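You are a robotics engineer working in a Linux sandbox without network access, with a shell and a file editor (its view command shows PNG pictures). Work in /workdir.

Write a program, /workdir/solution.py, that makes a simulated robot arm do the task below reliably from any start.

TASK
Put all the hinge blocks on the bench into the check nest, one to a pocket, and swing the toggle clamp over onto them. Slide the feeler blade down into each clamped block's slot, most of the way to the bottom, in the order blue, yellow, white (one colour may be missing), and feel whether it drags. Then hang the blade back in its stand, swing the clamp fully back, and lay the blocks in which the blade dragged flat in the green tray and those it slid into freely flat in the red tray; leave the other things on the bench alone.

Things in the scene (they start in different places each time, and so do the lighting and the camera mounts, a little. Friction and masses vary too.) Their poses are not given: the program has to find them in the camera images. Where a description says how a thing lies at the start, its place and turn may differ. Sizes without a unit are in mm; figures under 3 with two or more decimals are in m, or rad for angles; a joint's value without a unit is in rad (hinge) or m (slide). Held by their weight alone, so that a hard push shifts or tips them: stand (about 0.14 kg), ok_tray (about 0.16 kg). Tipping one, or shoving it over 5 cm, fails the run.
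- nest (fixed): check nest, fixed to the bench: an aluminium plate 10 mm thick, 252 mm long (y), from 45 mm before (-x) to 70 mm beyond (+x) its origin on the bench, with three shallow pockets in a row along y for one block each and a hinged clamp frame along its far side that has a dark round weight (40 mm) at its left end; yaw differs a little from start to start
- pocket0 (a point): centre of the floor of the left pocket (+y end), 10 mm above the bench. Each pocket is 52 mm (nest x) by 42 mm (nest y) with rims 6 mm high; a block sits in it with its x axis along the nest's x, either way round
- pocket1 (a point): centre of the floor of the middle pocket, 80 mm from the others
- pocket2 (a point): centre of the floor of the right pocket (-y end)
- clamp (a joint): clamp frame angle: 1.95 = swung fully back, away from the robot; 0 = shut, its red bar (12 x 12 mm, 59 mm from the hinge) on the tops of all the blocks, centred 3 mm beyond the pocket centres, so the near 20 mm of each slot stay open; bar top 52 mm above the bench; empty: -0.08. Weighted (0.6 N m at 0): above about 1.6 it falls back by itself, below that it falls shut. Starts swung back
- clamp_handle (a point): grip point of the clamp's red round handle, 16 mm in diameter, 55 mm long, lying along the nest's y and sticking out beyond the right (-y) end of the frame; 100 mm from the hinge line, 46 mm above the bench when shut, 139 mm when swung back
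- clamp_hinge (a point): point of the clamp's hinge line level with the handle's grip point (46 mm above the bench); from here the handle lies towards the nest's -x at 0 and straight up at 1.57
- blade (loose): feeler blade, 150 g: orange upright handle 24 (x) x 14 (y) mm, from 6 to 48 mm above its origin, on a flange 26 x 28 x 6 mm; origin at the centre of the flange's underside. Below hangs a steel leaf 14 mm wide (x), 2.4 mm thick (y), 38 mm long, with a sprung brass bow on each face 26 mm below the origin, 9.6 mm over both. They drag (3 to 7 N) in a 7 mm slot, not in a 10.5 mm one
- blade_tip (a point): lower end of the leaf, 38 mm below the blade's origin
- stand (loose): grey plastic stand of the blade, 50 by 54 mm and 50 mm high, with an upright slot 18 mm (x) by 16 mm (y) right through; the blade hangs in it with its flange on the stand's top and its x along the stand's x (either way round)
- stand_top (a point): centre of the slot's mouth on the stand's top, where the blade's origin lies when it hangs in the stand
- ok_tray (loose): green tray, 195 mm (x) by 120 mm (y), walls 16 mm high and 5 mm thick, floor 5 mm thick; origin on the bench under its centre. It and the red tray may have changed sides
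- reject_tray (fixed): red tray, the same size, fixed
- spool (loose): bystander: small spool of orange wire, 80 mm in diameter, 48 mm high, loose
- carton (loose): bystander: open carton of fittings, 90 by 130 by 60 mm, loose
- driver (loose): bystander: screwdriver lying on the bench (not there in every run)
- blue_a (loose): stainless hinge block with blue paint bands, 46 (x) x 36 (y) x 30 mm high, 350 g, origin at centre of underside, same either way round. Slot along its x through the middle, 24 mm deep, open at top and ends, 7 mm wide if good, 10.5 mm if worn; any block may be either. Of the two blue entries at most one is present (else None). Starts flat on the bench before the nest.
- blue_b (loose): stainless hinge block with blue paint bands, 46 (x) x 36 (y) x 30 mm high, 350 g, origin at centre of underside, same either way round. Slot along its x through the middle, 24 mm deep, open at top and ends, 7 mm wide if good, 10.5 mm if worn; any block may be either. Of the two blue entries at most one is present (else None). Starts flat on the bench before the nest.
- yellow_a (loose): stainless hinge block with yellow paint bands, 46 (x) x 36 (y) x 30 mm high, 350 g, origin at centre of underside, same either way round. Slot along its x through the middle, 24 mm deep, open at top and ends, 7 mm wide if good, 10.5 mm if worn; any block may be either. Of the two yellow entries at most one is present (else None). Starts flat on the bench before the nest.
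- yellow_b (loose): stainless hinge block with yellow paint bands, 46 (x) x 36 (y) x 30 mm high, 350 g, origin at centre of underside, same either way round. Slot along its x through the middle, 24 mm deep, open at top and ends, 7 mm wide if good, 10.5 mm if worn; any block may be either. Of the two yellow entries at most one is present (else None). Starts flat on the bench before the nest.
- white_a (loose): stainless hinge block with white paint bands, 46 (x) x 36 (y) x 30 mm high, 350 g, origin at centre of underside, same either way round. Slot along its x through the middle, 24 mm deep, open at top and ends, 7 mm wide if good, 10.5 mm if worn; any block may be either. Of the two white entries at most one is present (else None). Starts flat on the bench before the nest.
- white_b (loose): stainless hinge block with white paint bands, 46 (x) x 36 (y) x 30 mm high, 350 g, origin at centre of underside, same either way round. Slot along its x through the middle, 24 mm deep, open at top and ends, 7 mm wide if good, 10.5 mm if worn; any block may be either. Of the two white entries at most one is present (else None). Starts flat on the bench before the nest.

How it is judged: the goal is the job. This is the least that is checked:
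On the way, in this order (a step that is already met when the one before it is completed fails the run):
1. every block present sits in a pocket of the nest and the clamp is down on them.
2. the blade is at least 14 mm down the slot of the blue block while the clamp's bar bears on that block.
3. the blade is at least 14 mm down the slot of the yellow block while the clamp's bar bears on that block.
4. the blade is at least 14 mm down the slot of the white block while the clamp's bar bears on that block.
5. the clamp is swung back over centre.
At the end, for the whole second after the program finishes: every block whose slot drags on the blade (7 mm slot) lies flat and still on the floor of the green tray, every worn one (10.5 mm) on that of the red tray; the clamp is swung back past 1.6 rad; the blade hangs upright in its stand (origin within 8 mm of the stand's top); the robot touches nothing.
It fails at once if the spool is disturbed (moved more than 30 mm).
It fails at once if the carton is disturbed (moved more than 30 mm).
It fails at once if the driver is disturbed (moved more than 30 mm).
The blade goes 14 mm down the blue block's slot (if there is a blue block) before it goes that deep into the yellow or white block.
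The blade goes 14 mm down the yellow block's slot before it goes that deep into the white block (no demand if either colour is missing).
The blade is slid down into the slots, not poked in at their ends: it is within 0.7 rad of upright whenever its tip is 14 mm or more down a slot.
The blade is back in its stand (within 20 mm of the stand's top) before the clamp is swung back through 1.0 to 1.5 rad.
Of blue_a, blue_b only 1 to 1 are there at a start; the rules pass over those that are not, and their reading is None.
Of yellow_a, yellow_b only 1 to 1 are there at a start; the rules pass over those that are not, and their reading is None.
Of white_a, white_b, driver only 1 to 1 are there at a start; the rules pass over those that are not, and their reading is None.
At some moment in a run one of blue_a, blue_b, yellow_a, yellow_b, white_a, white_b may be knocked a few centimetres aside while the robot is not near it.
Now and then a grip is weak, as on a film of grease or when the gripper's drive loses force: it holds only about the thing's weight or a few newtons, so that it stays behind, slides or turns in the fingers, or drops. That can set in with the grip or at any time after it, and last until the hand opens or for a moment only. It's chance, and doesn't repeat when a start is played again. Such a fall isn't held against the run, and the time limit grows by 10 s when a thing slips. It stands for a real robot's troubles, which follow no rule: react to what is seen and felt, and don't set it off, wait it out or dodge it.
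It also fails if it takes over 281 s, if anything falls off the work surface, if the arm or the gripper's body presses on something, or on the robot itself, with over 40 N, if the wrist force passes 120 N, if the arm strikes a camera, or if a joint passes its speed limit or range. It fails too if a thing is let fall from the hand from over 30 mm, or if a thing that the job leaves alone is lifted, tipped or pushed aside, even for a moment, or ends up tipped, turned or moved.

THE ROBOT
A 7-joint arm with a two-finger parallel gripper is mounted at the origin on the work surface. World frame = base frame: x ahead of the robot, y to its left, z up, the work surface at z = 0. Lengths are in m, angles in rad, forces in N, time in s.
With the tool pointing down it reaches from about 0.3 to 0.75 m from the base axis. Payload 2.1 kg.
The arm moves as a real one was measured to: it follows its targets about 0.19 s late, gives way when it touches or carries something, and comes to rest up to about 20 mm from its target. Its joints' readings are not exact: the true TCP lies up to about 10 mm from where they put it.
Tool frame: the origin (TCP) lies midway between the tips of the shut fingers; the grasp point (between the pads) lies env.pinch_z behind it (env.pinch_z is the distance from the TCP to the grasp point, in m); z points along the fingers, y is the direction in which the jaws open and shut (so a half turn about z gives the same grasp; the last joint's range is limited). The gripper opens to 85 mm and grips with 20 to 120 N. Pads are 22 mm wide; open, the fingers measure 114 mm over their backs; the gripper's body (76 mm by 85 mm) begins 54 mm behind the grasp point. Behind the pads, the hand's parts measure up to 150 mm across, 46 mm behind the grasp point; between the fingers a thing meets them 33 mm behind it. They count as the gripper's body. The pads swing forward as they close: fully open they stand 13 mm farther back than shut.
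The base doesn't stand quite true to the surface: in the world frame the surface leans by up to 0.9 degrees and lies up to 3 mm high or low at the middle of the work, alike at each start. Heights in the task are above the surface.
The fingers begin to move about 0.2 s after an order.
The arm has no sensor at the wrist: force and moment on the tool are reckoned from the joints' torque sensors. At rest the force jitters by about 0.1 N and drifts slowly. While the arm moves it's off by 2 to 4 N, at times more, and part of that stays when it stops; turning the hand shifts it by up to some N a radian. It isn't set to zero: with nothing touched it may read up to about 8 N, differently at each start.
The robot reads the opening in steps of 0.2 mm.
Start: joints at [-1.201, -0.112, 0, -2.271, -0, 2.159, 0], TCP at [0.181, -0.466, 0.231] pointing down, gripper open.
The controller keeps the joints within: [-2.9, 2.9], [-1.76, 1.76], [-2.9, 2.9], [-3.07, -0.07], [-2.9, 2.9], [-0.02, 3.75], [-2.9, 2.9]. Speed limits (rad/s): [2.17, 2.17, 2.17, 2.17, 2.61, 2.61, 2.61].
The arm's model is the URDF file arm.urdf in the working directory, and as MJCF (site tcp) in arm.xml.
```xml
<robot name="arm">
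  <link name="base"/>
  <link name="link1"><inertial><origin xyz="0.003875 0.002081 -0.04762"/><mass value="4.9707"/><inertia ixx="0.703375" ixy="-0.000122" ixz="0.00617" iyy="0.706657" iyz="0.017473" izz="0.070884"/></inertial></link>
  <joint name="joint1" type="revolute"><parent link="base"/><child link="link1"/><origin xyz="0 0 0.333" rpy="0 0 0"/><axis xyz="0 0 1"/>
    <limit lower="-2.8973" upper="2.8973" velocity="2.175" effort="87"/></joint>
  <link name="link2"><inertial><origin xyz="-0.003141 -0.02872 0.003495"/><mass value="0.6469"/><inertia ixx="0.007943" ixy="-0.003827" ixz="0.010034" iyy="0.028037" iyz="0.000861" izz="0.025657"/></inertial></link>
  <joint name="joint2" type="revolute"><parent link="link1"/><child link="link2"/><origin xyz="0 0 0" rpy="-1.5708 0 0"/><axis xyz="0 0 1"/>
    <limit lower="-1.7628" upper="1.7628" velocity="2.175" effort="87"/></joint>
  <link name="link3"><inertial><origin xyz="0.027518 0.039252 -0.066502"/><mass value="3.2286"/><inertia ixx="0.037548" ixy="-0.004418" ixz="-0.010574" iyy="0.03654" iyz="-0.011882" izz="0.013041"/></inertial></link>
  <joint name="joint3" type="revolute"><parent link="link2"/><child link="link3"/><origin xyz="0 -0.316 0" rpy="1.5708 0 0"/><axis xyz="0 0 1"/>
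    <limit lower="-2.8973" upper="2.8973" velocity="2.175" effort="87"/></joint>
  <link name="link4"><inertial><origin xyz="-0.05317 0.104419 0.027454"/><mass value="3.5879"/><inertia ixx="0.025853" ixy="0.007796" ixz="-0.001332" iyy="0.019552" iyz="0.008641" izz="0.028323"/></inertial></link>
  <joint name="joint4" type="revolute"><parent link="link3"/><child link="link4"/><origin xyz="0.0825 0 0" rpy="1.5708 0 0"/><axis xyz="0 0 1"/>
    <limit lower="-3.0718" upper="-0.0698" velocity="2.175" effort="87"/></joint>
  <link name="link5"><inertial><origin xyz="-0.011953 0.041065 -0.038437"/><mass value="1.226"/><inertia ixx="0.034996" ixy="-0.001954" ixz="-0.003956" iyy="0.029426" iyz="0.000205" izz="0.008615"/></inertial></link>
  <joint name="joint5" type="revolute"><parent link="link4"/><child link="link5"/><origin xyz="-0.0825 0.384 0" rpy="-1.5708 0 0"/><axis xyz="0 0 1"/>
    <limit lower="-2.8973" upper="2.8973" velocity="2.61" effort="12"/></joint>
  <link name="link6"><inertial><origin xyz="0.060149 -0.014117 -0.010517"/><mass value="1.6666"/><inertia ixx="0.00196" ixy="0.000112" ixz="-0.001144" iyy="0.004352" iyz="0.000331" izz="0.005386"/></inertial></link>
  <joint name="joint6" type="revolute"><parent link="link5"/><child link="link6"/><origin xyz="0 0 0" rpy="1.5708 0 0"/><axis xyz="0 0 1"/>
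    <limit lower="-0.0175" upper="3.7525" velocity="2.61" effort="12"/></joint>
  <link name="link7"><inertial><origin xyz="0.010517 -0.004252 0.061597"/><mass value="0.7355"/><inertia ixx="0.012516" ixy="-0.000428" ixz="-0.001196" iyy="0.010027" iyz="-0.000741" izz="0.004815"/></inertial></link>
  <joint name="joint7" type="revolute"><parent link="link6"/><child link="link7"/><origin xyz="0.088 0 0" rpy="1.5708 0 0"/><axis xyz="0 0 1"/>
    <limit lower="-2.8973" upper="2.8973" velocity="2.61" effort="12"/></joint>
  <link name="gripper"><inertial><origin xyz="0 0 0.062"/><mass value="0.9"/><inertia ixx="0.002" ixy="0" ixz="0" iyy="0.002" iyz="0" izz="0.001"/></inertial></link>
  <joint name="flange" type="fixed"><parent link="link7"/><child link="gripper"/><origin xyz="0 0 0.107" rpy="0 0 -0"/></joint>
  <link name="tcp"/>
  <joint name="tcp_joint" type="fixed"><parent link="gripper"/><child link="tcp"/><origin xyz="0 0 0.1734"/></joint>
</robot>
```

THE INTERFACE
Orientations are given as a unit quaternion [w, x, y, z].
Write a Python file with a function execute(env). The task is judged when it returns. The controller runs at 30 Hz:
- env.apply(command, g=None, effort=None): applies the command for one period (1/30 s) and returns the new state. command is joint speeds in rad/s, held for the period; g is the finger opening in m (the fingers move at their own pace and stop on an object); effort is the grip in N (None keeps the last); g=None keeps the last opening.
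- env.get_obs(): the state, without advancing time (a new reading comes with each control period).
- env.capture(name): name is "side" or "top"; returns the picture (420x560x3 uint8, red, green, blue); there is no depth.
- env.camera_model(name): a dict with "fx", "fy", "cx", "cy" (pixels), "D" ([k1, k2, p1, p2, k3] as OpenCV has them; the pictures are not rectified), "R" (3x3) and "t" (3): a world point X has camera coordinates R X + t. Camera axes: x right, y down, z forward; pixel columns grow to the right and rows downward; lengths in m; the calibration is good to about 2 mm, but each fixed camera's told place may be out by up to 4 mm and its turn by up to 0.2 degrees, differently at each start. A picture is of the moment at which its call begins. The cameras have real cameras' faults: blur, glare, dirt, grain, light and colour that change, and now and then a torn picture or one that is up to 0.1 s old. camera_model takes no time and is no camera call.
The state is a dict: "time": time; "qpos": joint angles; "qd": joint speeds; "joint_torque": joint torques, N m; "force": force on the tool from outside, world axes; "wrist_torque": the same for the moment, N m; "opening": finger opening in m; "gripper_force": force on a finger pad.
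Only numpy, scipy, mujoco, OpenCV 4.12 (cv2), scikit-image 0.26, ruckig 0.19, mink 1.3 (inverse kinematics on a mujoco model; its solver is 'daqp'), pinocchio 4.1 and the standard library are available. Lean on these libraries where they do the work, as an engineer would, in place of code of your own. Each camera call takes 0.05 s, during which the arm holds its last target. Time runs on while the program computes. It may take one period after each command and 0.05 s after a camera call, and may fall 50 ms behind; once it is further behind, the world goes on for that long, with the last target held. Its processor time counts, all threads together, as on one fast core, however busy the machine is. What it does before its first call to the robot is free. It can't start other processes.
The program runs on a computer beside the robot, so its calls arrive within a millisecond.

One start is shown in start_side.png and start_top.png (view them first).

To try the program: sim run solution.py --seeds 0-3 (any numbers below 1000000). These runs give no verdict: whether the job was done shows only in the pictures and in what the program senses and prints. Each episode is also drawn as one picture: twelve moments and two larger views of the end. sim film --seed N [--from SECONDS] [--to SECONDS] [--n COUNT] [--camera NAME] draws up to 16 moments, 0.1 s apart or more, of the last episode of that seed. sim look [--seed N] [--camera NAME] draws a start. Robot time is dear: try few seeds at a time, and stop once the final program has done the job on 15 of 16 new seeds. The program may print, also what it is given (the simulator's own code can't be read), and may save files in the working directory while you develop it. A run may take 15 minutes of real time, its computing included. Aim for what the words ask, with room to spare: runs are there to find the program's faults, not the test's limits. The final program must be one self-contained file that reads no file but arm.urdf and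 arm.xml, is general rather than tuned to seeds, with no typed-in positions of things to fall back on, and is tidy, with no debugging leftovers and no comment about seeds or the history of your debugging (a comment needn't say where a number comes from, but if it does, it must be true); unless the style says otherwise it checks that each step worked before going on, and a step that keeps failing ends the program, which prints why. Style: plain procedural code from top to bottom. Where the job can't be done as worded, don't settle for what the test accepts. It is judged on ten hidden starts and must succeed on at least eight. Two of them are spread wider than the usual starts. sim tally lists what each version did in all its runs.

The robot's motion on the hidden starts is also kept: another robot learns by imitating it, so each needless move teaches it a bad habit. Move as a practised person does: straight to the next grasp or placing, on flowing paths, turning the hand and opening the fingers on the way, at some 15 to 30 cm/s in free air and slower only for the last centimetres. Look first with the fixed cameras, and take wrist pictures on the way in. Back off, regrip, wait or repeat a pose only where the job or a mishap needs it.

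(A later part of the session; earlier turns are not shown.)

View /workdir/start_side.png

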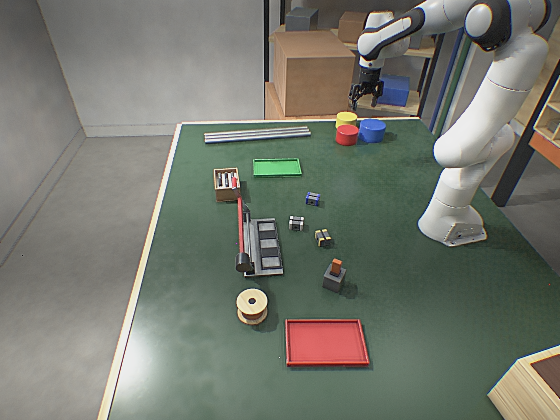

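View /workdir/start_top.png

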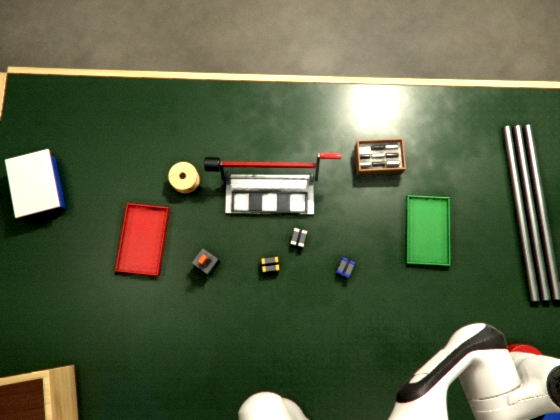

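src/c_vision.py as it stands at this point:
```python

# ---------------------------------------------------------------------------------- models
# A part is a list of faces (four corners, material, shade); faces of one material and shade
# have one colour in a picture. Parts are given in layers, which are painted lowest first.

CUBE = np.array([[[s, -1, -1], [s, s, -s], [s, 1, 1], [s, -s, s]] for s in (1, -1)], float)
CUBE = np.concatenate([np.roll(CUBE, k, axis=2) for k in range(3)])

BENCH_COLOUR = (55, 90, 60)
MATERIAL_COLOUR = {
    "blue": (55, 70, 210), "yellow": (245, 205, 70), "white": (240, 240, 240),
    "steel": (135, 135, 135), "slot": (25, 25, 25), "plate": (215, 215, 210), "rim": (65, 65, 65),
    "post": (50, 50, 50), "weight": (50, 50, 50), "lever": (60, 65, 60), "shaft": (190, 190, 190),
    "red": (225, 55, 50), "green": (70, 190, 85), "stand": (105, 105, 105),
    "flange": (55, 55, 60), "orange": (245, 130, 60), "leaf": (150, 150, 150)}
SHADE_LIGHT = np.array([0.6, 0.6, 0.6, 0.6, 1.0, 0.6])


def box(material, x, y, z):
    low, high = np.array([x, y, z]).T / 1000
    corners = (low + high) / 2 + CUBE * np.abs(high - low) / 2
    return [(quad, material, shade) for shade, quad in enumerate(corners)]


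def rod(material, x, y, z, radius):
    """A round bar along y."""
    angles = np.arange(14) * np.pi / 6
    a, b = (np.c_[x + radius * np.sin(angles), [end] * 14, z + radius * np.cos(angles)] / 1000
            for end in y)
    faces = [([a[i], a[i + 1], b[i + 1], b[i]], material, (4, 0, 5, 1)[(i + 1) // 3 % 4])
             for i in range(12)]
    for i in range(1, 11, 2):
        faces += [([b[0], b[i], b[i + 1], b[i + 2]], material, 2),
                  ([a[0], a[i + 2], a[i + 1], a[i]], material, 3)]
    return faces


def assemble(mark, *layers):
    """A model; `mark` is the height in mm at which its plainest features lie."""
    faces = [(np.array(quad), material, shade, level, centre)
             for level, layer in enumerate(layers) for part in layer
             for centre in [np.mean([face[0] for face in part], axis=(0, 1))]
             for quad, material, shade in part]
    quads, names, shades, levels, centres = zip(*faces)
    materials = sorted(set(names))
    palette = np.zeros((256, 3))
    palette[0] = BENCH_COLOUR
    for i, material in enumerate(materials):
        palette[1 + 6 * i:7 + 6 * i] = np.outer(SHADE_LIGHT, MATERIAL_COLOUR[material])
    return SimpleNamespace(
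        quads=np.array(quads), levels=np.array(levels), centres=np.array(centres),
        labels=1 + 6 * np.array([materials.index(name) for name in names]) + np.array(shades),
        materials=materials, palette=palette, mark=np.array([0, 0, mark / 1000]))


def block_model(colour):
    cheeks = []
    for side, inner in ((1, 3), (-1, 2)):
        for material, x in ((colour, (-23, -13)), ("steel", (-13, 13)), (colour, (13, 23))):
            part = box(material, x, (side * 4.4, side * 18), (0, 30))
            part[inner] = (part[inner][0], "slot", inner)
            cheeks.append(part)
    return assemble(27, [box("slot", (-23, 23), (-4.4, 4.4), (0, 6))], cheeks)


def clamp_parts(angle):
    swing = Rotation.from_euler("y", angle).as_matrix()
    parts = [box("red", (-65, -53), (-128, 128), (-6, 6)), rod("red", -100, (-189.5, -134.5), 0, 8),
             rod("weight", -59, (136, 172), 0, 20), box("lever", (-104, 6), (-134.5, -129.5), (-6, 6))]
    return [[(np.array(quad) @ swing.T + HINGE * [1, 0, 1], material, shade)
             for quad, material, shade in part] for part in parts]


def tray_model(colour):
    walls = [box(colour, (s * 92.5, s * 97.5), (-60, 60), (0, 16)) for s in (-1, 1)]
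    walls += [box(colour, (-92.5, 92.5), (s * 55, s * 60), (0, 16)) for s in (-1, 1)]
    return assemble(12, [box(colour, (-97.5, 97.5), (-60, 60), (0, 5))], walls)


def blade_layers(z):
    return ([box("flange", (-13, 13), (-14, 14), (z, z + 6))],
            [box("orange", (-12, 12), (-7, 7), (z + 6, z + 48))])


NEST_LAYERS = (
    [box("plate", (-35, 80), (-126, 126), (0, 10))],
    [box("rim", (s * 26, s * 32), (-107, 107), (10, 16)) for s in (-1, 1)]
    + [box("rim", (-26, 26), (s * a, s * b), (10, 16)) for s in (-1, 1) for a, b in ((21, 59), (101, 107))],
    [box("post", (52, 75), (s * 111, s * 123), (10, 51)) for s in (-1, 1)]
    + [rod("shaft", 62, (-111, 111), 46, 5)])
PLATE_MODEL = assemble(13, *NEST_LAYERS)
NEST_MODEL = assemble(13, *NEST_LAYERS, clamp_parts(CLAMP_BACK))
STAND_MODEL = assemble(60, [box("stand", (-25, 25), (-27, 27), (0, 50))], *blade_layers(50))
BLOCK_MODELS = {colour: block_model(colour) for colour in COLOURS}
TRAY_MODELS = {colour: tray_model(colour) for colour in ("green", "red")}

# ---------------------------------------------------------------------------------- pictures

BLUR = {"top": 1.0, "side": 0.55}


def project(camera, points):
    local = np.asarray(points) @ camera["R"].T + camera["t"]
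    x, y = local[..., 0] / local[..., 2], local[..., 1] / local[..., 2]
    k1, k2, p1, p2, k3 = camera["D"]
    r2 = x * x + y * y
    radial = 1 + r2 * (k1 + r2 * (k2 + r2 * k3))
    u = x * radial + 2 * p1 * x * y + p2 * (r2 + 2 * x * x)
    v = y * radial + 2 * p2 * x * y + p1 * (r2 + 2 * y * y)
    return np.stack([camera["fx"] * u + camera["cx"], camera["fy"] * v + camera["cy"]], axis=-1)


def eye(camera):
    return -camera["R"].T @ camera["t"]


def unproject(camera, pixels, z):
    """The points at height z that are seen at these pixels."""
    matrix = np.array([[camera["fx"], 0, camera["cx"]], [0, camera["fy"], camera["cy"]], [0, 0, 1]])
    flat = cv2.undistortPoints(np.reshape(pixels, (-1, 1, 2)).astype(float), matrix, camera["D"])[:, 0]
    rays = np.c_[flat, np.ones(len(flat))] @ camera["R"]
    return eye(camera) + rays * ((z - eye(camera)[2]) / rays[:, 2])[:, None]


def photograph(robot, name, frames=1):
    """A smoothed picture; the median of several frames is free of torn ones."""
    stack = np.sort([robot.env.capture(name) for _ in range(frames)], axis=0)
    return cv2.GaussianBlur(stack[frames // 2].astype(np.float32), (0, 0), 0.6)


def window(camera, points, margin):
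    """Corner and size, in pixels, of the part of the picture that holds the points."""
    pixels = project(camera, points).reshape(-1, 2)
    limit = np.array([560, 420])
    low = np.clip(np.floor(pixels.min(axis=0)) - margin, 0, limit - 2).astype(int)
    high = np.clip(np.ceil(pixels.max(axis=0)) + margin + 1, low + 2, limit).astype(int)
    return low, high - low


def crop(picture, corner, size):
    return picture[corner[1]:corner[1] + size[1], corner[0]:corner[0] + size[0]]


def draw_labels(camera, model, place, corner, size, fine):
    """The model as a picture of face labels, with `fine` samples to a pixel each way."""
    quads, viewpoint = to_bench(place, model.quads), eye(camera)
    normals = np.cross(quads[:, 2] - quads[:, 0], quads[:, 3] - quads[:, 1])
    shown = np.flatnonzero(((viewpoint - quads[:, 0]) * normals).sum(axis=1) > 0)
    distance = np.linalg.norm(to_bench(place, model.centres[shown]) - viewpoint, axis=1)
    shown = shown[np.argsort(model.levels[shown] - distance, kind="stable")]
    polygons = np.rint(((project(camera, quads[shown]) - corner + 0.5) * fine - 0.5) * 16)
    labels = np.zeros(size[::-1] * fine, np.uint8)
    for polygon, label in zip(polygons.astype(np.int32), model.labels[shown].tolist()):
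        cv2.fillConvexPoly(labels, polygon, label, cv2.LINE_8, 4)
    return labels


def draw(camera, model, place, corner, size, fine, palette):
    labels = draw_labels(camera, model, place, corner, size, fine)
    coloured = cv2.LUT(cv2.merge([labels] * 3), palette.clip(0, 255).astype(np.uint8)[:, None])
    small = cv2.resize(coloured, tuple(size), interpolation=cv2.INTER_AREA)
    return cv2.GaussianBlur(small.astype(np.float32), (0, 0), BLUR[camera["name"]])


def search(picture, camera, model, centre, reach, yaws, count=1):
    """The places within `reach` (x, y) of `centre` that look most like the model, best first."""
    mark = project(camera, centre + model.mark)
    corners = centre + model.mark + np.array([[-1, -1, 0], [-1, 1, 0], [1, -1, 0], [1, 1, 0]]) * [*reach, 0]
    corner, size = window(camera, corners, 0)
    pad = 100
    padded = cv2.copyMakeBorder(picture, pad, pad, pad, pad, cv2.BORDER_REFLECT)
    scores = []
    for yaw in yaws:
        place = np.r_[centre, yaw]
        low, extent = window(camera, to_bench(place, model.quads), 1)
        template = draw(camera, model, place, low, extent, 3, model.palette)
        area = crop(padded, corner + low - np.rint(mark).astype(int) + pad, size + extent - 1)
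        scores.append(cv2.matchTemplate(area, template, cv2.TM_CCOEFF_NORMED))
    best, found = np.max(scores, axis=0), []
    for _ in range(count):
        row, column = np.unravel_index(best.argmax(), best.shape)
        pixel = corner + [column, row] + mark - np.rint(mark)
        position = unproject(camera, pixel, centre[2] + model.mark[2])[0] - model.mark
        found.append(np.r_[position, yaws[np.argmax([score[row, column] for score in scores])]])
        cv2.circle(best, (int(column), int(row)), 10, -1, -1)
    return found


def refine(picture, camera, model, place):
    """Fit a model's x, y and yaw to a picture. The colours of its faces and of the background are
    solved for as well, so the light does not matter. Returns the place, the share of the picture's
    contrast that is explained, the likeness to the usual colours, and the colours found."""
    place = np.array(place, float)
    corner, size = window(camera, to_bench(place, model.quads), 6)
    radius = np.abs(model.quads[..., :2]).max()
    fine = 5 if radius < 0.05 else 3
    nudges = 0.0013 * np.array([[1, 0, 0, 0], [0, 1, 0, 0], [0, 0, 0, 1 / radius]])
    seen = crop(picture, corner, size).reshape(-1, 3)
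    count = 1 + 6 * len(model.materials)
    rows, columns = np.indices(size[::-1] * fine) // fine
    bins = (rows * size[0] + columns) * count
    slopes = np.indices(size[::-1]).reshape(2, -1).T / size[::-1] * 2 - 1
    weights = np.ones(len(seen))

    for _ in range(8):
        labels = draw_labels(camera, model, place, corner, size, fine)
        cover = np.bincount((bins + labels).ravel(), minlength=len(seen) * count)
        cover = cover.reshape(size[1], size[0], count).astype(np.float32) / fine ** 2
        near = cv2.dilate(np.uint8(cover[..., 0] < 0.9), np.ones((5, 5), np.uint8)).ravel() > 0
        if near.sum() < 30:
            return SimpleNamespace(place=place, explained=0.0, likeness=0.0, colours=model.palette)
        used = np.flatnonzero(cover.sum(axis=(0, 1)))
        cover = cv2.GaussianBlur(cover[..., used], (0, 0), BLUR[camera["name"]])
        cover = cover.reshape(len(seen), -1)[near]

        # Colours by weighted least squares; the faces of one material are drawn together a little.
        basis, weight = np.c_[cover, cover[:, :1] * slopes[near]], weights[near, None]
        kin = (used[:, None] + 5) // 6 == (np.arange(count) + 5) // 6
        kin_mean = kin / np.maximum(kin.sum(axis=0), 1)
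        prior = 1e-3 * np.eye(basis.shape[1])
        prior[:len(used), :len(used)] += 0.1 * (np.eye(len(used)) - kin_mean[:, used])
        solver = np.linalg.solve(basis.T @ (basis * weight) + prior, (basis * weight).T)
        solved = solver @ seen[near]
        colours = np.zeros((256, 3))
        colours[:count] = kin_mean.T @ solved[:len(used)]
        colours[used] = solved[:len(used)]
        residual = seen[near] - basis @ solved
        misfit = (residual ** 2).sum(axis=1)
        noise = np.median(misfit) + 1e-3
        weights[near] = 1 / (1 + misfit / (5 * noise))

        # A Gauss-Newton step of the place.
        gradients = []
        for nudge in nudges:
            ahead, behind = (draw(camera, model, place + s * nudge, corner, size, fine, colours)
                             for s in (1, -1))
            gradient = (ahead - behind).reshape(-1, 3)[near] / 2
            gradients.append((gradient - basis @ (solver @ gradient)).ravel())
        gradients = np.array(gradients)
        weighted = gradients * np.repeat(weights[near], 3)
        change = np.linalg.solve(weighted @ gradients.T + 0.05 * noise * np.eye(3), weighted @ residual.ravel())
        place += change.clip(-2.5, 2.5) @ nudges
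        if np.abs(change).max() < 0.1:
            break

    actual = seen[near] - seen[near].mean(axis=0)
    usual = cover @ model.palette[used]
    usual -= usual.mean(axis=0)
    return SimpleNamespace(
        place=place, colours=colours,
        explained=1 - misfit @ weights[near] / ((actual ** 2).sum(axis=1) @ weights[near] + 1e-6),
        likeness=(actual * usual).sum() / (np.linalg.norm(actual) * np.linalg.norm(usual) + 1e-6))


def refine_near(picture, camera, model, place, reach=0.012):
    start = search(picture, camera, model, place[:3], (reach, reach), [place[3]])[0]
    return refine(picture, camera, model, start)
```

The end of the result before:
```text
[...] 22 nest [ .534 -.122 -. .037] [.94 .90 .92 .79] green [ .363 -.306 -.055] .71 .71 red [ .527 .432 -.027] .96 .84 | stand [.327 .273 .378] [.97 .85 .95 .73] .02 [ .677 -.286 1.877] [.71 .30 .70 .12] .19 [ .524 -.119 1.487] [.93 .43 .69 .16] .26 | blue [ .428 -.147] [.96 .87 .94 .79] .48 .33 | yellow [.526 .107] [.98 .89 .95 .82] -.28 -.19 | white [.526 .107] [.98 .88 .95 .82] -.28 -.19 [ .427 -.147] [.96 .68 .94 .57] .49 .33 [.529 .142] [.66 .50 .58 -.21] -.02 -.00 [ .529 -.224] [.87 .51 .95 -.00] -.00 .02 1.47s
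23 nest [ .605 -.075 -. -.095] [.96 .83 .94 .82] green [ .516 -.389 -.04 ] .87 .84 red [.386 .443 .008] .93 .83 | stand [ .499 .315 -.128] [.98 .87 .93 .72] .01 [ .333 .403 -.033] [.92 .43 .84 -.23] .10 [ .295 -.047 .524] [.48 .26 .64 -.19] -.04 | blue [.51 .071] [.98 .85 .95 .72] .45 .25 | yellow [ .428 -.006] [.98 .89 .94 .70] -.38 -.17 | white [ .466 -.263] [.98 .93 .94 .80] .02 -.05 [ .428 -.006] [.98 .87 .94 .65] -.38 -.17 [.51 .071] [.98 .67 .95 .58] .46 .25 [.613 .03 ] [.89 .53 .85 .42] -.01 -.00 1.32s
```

```bash
cd /workdir; cat > src/b_motion.py <<'E'

# ---------------------------------------------------------------------------------- paths

def profile(distance, speed, first=0.0, last=0.0):
    """Jerk-limited progress over a distance, one value for each control period."""
    if distance < 1e-4:
        return np.array([distance])
    goal = ruckig.InputParameter(1)
    goal.current_position, goal.target_position = [0.0], [distance]
    goal.current_velocity, goal.target_velocity = [first], [last]
    goal.max_velocity, goal.max_acceleration, goal.max_jerk = [speed], [0.8], [4.0]
    trajectory = ruckig.Trajectory(1)
    ruckig.Ruckig(1).calculate(goal, trajectory)
    times = np.linspace(0, trajectory.duration, int(np.ceil(trajectory.duration / DT)) + 1)[1:]
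    return np.array([trajectory.at_time(t)[0][0] for t in times])


def hand_points(opening, held=None):
    """Points on the underside of the hand and its load, from the TCP, with z up."""
    outer = opening / 2
    points = [(x, s * y, z) for s in (-1, 1) for half, y, z in (
        (0.012, outer, 0.002), (0.013, outer + 0.0145, 0.004), (0.014, outer + 0.022, 0.035),
        (0.017, outer + 0.033, 0.048), (0.018, 0.070, 0.075), (0.040, 0.020, 0.073),
        (0.020, 0.0, 0.050)) for x in (-half, 0, half)]
    if held:
        points += [(x, y, -held.hang) for x in (-held.length / 2, 0, held.length / 2)
                   for y in (-held.width / 2, 0, held.width / 2)]
    return np.array(points)


def obstacles(scene, skip=None):
    """Everything that stands on the bench, as (place, x range, y range, top)."""
    nest = scene.nest.place
    found = [(nest, (-0.035, 0.080), (-0.126, 0.126), RIM_TOP)]
    if scene.clamp_shut:
        found += [(nest, (-0.003, 0.075), (-0.135, 0.135), 0.052),
                  (nest, (-0.017, 0.023), (0.135, 0.172), 0.066),
                  (nest, (-0.046, 0.070), (-0.190, -0.129), 0.054)]
    else:
        found += [(nest, (0.052, 0.075), (-0.135, 0.135), 0.054),
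                  (nest, (0.064, 0.104), (-0.135, 0.172), 0.122),
                  (nest, (0.085, 0.108), (-0.190, -0.129), 0.148)]
    found += [(tray.place, (-0.098, 0.098), (-0.060, 0.060), 0.016) for tray in scene.trays.values()]
    found += [(scene.stand.place, (-0.025, 0.025), (-0.027, 0.027), STAND_TOP)]
    found += [(block.place, (-0.023, 0.023), (-0.018, 0.018), block.place[2] + BLOCK_HEIGHT)
              for block in scene.blocks if block is not skip]
    if scene.blade is not skip:
        found += [(scene.blade.place, (-0.013, 0.013), (-0.014, 0.014), scene.blade.place[2] + 0.048)]
    return found


def side_gap(obstacle, points):
    """Horizontal distance of points from an obstacle, negative over it."""
    place, x, y, _ = obstacle
    beyond = np.abs(to_local(place, points)[..., :2] - [np.mean(x), np.mean(y)]) - np.ptp([x, y], axis=1) / 2
    return np.linalg.norm(beyond.clip(0), axis=-1) + beyond.max(axis=-1).clip(max=0)


def route(robot, scene, goal, floor=0.0, creep=0.0):
    """A path that rises, crosses and sinks to the goal, the three blended as far as the things in the
    way allow. It crosses no lower than `floor` and ends at the downward speed `creep`."""
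    start = robot.pose
    goal = np.r_[goal, np.zeros(6 - len(goal))]
    change = (goal - start) * [1, 1, 0, 1, 1, 1]
    length = max(np.linalg.norm(change[:2]), np.abs(change[3:]).max() * SPEED / TURN_SPEED, 1e-6)
    across = np.r_[0, profile(length, SPEED)]
    poses = start + np.outer(across / length, change)

    shape = hand_points(max(robot.obs["opening"], robot.opening), robot.held)
    points = np.array([to_bench(pose[:4], shape) for pose in poses])
    needed = np.full(len(poses), floor)
    for obstacle in obstacles(scene, robot.held):
        height = obstacle[3] + (0.022 if robot.held else 0.014) - shape[:, 2]
        needed = np.maximum(needed, np.where(side_gap(obstacle, points) < 0.015, height, 0).max(axis=1))
    needed[(across < 0.003) | (across > length - 0.003)] = 0

    cruise = max(needed.max(), start[2], goal[2] + (0.004 if creep else 0))
    rise = np.r_[0, profile(cruise - start[2], 0.22, first=max(robot.velocity[2], 0))]
    sink = np.r_[0, profile(cruise - goal[2], 0.2, last=creep)]

    def heights(ticks, sink_at):
        return start[2] + rise.take(ticks, mode="clip") - sink.take(ticks - sink_at, mode="clip")

    def clear(cross_at, sink_at):
        return np.all(heights(cross_at + np.arange(len(poses)), sink_at) >= needed - 1e-4)

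    cross_at = next(k for k in range(len(rise) + 1) if clear(k, 10 ** 6))
    earliest = max(cross_at + len(poses), len(rise)) - len(sink) + (3 if creep else 0)
    sink_at = next(k for k in range(max(earliest, 0), 10 ** 6) if clear(cross_at, k))
    ticks = np.arange(1, sink_at + len(sink))
    path = poses.take(ticks - cross_at, axis=0, mode="clip")
    path[:, 2] = heights(ticks, sink_at)
    return path


def lift(robot, height):
    follow(robot, robot.pose + np.outer(profile(height, 0.2), [0, 0, 1, 0, 0, 0]))


def lower_to_touch(robot, lowest, push=4.5):
    """Creep down until something pushes back; returns whether that happened above `lowest`."""
    free = recent_force(robot)[2]
    while robot.pose[2] > lowest:
        step(robot, robot.pose - [0, 0, CREEP * DT, 0, 0, 0])
        if robot.obs["force"][2] - free > push:
            relax(robot)
            return True
    return False


# ---------------------------------------------------------------------------------- fingers

def close_on(robot, thing, effort, meanwhile=None):
    robot.opening, robot.effort = 0.0, effort
    hold(robot, 0.2)
    if meanwhile:
        meanwhile()
    openings = [1.0, 1.0]
    while len(openings) < 45:
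        servo(robot, robot.pose, integrate=False)
        openings.append(robot.obs["opening"])
        if openings[-3] - openings[-1] < 0.0005 and (robot.obs["gripper_force"] > 1 or len(openings) > 20):
            break
    if abs(robot.obs["opening"] - thing.width) > 0.003:
        raise RuntimeError(f"the fingers did not close properly on the {thing.name}")
    relax(robot)
    robot.held = thing


def let_go(robot, opening, meanwhile=None):
    robot.opening, robot.held, robot.load = opening, None, 0.0
    for _ in range(3):
        servo(robot, robot.pose, integrate=False)
    if meanwhile:
        meanwhile()
    for _ in range(30):
        if robot.obs["opening"] > opening - 0.005:
            return
        servo(robot, robot.pose, integrate=False)
    raise RuntimeError("the fingers did not open")

E
cat > src/d_scene.py <<'E'

# ---------------------------------------------------------------------------------- cameras and arm

def cap_rim(q):
    """Points round the edge of the dark cap on the wrist."""
    forward(q)
    angles = np.arange(60) * np.pi / 30
    rim = np.c_[CAP[5] * np.cos(angles), np.zeros(60), CAP[6] * np.sin(angles)]
    rim = CAP[:3] + Rotation.from_rotvec([CAP[4], 0, CAP[3]]).apply(rim)
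    return ARM_DATA.xpos[6] + rim @ ARM_DATA.xmat[6].reshape(3, 3).T


def find_cap(picture, camera, rim):
    """How many pixels the cap lies from where the camera model puts it; None if it is unclear."""
    pixels = project(camera, rim)
    tangents = np.roll(pixels, 1, axis=0) - np.roll(pixels, -1, axis=0)
    normals = tangents[:, ::-1] * [1, -1] / np.linalg.norm(tangents, axis=1)[:, None]
    normals *= np.sign((normals * (pixels - pixels.mean(axis=0))).sum())
    if camera["name"] == "side":
        pixels, normals = pixels[normals[:, 1] > -0.1], normals[normals[:, 1] > -0.1]
    grey = picture.min(axis=2)

    def sample(at):
        return map_coordinates(grey, [at[..., 1], at[..., 0]], order=1, mode="nearest")

    shifts = np.mgrid[-6:6.1:0.5, -6:6.1:0.5].reshape(2, -1).T[:, None]
    shift = shifts[(sample(pixels + normals + shifts) - sample(pixels - normals + shifts)).sum(axis=1).argmax(), 0]
    steps = np.arange(-2.5, 2.51, 0.25)
    across = sample((pixels + shift)[:, None] + normals[:, None] * steps[:, None])
    edge = np.diff(across, axis=1).clip(0) ** 2
    offsets = edge @ (steps[1:] - 0.125) / (edge.sum(axis=1) + 1e-9) + CAP_BLOOM[camera["name"]]
    contrast = across[:, -1] - across[:, 0]
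    sharp = contrast > max(0.6 * np.percentile(contrast, 80), 20)
    if sharp.sum() < 18:
        return None
    fit = least_squares(lambda x: np.r_[normals[sharp] @ x[:2] + x[2] - offsets[sharp], 4 * x[2]],
                        np.zeros(3), loss="soft_l1", f_scale=0.3)
    return shift + fit.x[:2] if np.median(np.abs(fit.fun)) < 0.4 else None


def moved_camera(camera, error):
    twist = cv2.Rodrigues(error[3:])[0]
    return dict(camera, R=twist @ camera["R"], t=twist @ (camera["t"] + error[:3]))


def correct_cameras(robot, scene):
    """Shift and turn both cameras so that they agree with each other and with the arm."""
    doubt = np.tile([0.0022] * 3 + [0.0017] * 3, 2)
    top_pixels, side_pixels, heights = (np.array(column) for column in zip(*robot.tie_points))

    def cameras_for(x):
        return {name: moved_camera(robot.told[name], error)
                for name, error in zip(("top", "side"), (x * doubt).reshape(2, 6))}

    def residuals(x):
        cameras = cameras_for(x)
        tied = project(cameras["side"], unproject(cameras["top"], top_pixels, heights)) - side_pixels
        misses = [tied.ravel() / 0.25]
        for name, noise in (("top", 0.2), ("side", 0.3)):
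            sightings = [sighting[1:] for sighting in robot.cap_sightings if sighting[0] == name]
            if sightings:
                points, pixels = zip(*sightings)
                misses.append((project(cameras[name], points) - pixels).ravel() / noise)
        return np.r_[2 * np.arcsinh(np.concatenate(misses) / 2), x]

    robot.cameras = cameras_for(least_squares(residuals, np.zeros(12), xtol=1e-3, ftol=1e-3).x)
    for thing in [scene.nest, scene.stand, scene.blade, *scene.trays.values(), *scene.blocks]:
        if thing.pixel is not None:
            height = thing.place[2] + thing.model.mark[2]
            thing.place[:2] = unproject(robot.cameras["top"], thing.pixel, height)[0, :2]


def sight_cap(robot, scene):
    """With the arm at rest, photograph its wrist and correct the cameras. Returns the pictures."""
    rim, pictures = cap_rim(robot.obs["qpos"]), {}
    for name, camera in robot.cameras.items():
        pictures[name] = photograph(robot, name)
        shift = find_cap(pictures[name], camera, rim)
        if shift is not None:
            robot.cap_sightings.append((name, rim.mean(axis=0), project(camera, rim.mean(axis=0)) + shift))
    correct_cameras(robot, scene)
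    return pictures


def in_view(camera, q, point, margin):
    """Whether the arm, at the joint angles q, leaves a point and a margin round it in sight."""
    tcp, axes, _ = forward(q)
    joints = [ARM_DATA.xpos[k] for k in (2, 4, 5, 7)]
    joints += [joints[-1] - 0.04 * axes[:, 2], tcp - 0.17 * axes[:, 2], tcp - 0.05 * axes[:, 2], tcp]
    radii = (0.11, 0.11, 0.085, 0.05, 0.06, 0.06, 0.03)
    ray = (eye(camera) - point) / np.linalg.norm(eye(camera) - point)
    for a, b, radius in zip(joints, joints[1:], radii):
        spine = np.linspace(a, b, 8) - point
        along = (spine @ ray).clip(0)
        if np.linalg.norm(spine - np.outer(along, ray), axis=1).min() < radius + margin:
            return False
    return True


# ---------------------------------------------------------------------------------- the scene

def seen_at(robot, thing, place):
    """Note a place found in the top picture, so that it follows later corrections of that camera."""
    thing.place = place
    thing.pixel = project(robot.cameras["top"], place[:3] + thing.model.mark)
    return thing


def put_at(thing, place):
    """Note a place known from the hand's own pose."""
    thing.place, thing.pixel = np.array(place), None


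def blueness(fit, model, colour):
    """How much bluer (or yellower, below zero) a block's paint is than its steel."""
    paint, steel = (fit.colours[5 + 6 * model.materials.index(name)].clip(1) for name in (colour, "steel"))
    return (paint[2] - paint[0]) / (paint[2] + paint[0]) - (steel[2] - steel[0]) / (steel[2] + steel[0])


def looks_like_block(fit):
    return fit.explained > 0.86 and fit.likeness > 0.56


def survey(robot):
    """Find the nest, the trays, the stand and the blocks in both cameras."""
    top, side = robot.cameras["top"], robot.cameras["side"]
    above, aside = photograph(robot, "top", 3), photograph(robot, "side", 3)
    middle = np.array([0.52, 0.0, 0.0])

    def tie(model, top_fit, side_fit, spots=(0,)):
        if side_fit.explained > 0.85:
            for y in spots:
                a, b = (to_bench(fit.place, model.mark + [0, y, 0]) for fit in (top_fit, side_fit))
                robot.tie_points.append((project(top, a), project(side, b), a[2]))

    def found(name, model, fit, **facts):
        if fit.likeness < 0.45:
            raise RuntimeError(f"the {name} was not found")
        return seen_at(robot, SimpleNamespace(name=name, model=model, **facts), fit.place)

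    guess = search(above, top, PLATE_MODEL, middle, (0.22, 0.3), np.linspace(-0.54, 0.54, 13))[0]
    fit = refine(above, top, NEST_MODEL, refine_near(above, top, PLATE_MODEL, guess, 0.02).place)
    nest = found("nest", NEST_MODEL, fit)
    fit = refine(above, top, PLATE_MODEL, fit.place)
    tie(PLATE_MODEL, fit, refine_near(aside, side, PLATE_MODEL, fit.place), (-0.08, 0.08))

    trays = {}
    for colour, model in TRAY_MODELS.items():
        guess = search(above, top, model, middle, (0.27, 0.6), np.linspace(-0.6, 0.6, 7))[0]
        trays[colour] = found(f"{colour} tray", model, refine(above, top, model, guess), filled=[])

    def on_open_bench(place):
        return side_gap((nest.place, (-0.035, 0.15), (-0.126, 0.126), 0), place[:3]) > 0.01

    fits = []
    for guess in search(above, top, STAND_MODEL, middle, (0.25, 0.45), np.arange(6) * np.pi / 6, 5):
        if on_open_bench(guess):
            guess = search(above, top, STAND_MODEL, guess[:3], (0.02, 0.02), np.arange(18) * np.pi / 18)[0]
            fit = refine(above, top, STAND_MODEL, guess)
            fits.append((fit, refine_near(aside, side, STAND_MODEL, fit.place)))
            if min(fit.likeness, fits[-1][1].likeness) > 0.55:
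                break
    if not fits:
        raise RuntimeError("the stand was not found")
    fit, side_fit = max(fits, key=lambda pair: sum(f.likeness + f.explained for f in pair))
    stand = found("stand", STAND_MODEL, fit)
    tie(STAND_MODEL, fit, side_fit)
    blade = SimpleNamespace(name="blade", model=BLADE_MODEL, width=BLADE_WIDTH, length=0.016)
    seen_at(robot, blade, stand.place + [0, 0, STAND_TOP, 0])

    candidates = []
    for colour, count in (("blue", 1), ("white", 7)):
        model = BLOCK_MODELS[colour]
        for guess in search(above, top, model, middle, (0.25, 0.45), np.arange(12) * np.pi / 12, count):
            taken = [stand.place] + [candidate[1].place for candidate in candidates]
            if len(candidates) == 3 or not on_open_bench(guess) or min(distance(guess, p) for p in taken) < 0.03:
                continue
            fit = refine(above, top, model, guess)
            if looks_like_block(fit):
                side_fit = refine_near(aside, side, model, fit.place)
                if side_fit.explained + side_fit.likeness > 1.05 or fit.likeness > 0.8:
                    candidates.append((blueness(fit, model, colour) + blueness(side_fit, model, colour), fit))
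                    tie(model, fit, side_fit)
    if len(candidates) < 2:
        raise RuntimeError("fewer than two blocks were found")
    candidates.sort(key=lambda candidate: candidate[0])
    if len(candidates) == 3:
        colours = ("yellow", "white", "blue")
    elif candidates[1][0] < 0.15:
        colours = ("yellow", "white")
    else:
        colours = ("yellow" if candidates[0][0] < -0.13 else "white", "blue")
    blocks = [found(f"{colour} block", BLOCK_MODELS[colour], fit, colour=colour, width=BLOCK_WIDTH,
                    length=0.046, drags=None) for colour, (_, fit) in zip(colours, candidates)]
    blocks.sort(key=lambda block: COLOURS.index(block.colour))
    if not robot.tie_points:
        raise RuntimeError("the side camera shows none of the things")

    scene = SimpleNamespace(nest=nest, trays=trays, stand=stand, blade=blade, blocks=blocks, clamp_shut=False)
    correct_cameras(robot, scene)
    return scene


def distance(a, b):
    return np.linalg.norm(a[:2] - b[:2])

E
sed -i 's/^BLOCK_MODELS = /BLADE_MODEL = assemble(10, *blade_layers(0))\nBLOCK_MODELS = /' src/c_vision.py
cat > src/hook.py <<'E'

# ---- dev only
import pickle,time,traceback
_execute=execute
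class _Env:
    def __init__(s,e): s.e=e; s.log=[]; s.pics=[]; s.pinch_z=e.pinch_z; s.notes=[]
    def get_obs(s): return s.e.get_obs()
    def camera_model(s,n): return s.e.camera_model(n)
    def capture(s,n):
        o=s.e.get_obs(); p=s.e.capture(n); s.pics.append((n,o,p)); return p
    def apply(s,c,g=None,effort=None):
        r=_G['robot']
        if 'fault' in globals(): g,effort=fault(s,g,effort)
        o=s.e.apply(c,g,effort); s.log.append(dict(o,cmd=c,g=g,pose=r.pose.copy(),ref=r.plan[1],integ=r.integral.copy(),T=r.target.copy(),held=r.held.name if r.held else None)); return o
_G={}
_connect=connect
def connect(env): _G['robot']=_connect(env); return _G['robot']
_survey=survey
def survey(r): _G['scene']=_survey(r); return _G['scene']
_print=print
def print(*a): _print(f"[{_G['robot'].obs['time']:.1f}]",*a)
def execute(env):
    e=_G['env']=_Env(env)
    try: _execute(e)
    except Exception: _print(traceback.format_exc())
    finally:
        r=_G['robot']; del r.env
        pickle.dump(dict(log=e.log,pics=e.pics,notes=e.notes,robot=r,scene=_G.get('scene'),cam={n:env.camera_model(n) for n in('top','side')}),open(f'data/r_{SEED}.pkl','wb'))
E
cat > dev.sh <<'E'
#!/bin/bash
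# usage: dev.sh "seeds" task.py [extra.py]
for s in $1; do ( (cat src/a_head.py src/b_motion.py src/c_vision.py src/d_scene.py $2 src/hook.py $3; echo "SEED=$s") > dev_$s.py; sim run dev_$s.py --seeds $s > /tmp/out_$s.txt 2>&1; rm dev_$s.py ); cat /tmp/out_$s.txt | grep -v '^1 run'; done
E
chmod +x dev.sh
cat > src/x_cal.py <<'E'
def execute(env):
    robot=connect(env); scene=survey(robot); print([(b.name,b.place.round(3)) for b in scene.blocks])
    b=scene.blocks[1]; N=scene.nest.place
    def note(tag): 
        hold(robot,.2); env.notes.append((tag,len(env.pics),robot.obs,b.colour))
        for n in('top','side'): env.capture(n); env.capture(n)
    robot.opening=.062
    for (x,y,yaw) in SPOTS:
        g=np.r_[b.place[:2],b.place[2]+BLOCK_GRIP,nearest_yaw(b.place[3],yaw*.5)]
        follow(robot,route(robot,scene,g+[0,0,.05,0])); hold(robot,.25); sight_cap(robot,scene); g[:2]=b.place[:2]
        follow(robot,route(robot,scene,g)); close_on(robot,b,60); note('grasp'); b.hang=BLOCK_GRIP; robot.load=BLOCK_WEIGHT
        follow(robot,route(robot,scene,[x,y,BLOCK_GRIP+.01,yaw],floor=.07,creep=CREEP)); print(lower_to_touch(robot,0),hand_pose(robot).round(4),robot.obs['opening'],robot.obs['gripper_force'])
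        note('release'); let_go(robot,.062); put_at(b,[x,y,0,yaw])
        follow(robot,route(robot,scene,[x-.03 if x>.4 else x,y-.25 if y>-.1 else y+.3,.12,yaw] if y>-.1 else [x-.1,y-.14,.12,yaw])); hold(robot,.2); note('look')
        f=refine_near(photograph(robot,'top'),robot.cameras['top'],b.model,b.place); print('miss',((f.place-b.place)*1e3).round(1),round(f.likeness,2)); seen_at(robot,b,f.place)
E
echo "SPOTS=[(.36,-.02,0.),(.37,-.02,1.5),(.47,-.22,-1.2),(.62,-.32,0.),(.47,-.22,.2)]" > /tmp/sp.py; export OMP_NUM_THREADS=1; ./dev.sh 1 src/x_cal.py /tmp/sp.py 2>&1 | head -0; echo
```

```bash
cat /tmp/out_1.txt
```

```text
seed 1: ran (9.84 s, 0.91 s of it while the program computed)
  peaks (forces smoothed over 0.04 s; joint_speed as a share of its limit): {'wrist_N': 15.43, 'joint_speed': 0.55}
  printed:
    [0.0] [('blue block', array([ 0.458,  0.057, -0.   ,  0.198])), ('yellow block', array([ 0.472, -0.048, -0.   ,  1.737])), ('white block', array([ 0.402,  0.134, -0.   ,  0.723]))]
    Traceback (most recent call last):
      File "/workdir/dev_1.py", line 869, in execute
        try: _execute(e)
             ~~~~~~~~^^^
      File "/workdir/dev_1.py", line 842, in execute
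        follow(robot,route(robot,scene,[x,y,BLOCK_GRIP+.01,yaw],floor=.07,creep=CREEP)); print(lower_to_touch(robot,0),hand_pose(robot).round(4),robot.obs['opening'],robot.obs['gripper_force'])
                                                                                               ~~~~~~~~~~~~~~^^^^^^^^^
      File "/workdir/dev_1.py", line 328, in lower_to_touch
        step(robot, robot.pose - [0, 0, CREEP * DT, 0, 0, 0])
        ~~~~^^^^^^^^^^^^^^^^^^^^^^^^^^^^^^^^^^^^^^^^^^^^^^^^^
      File "/workdir/dev_1.py", line 218, in step
        raise RuntimeError("the hand ran into something")
    RuntimeError: the hand ran into something
seed 1 drawn, picture: /workdir/pics/film_31_1.png
1 run
```

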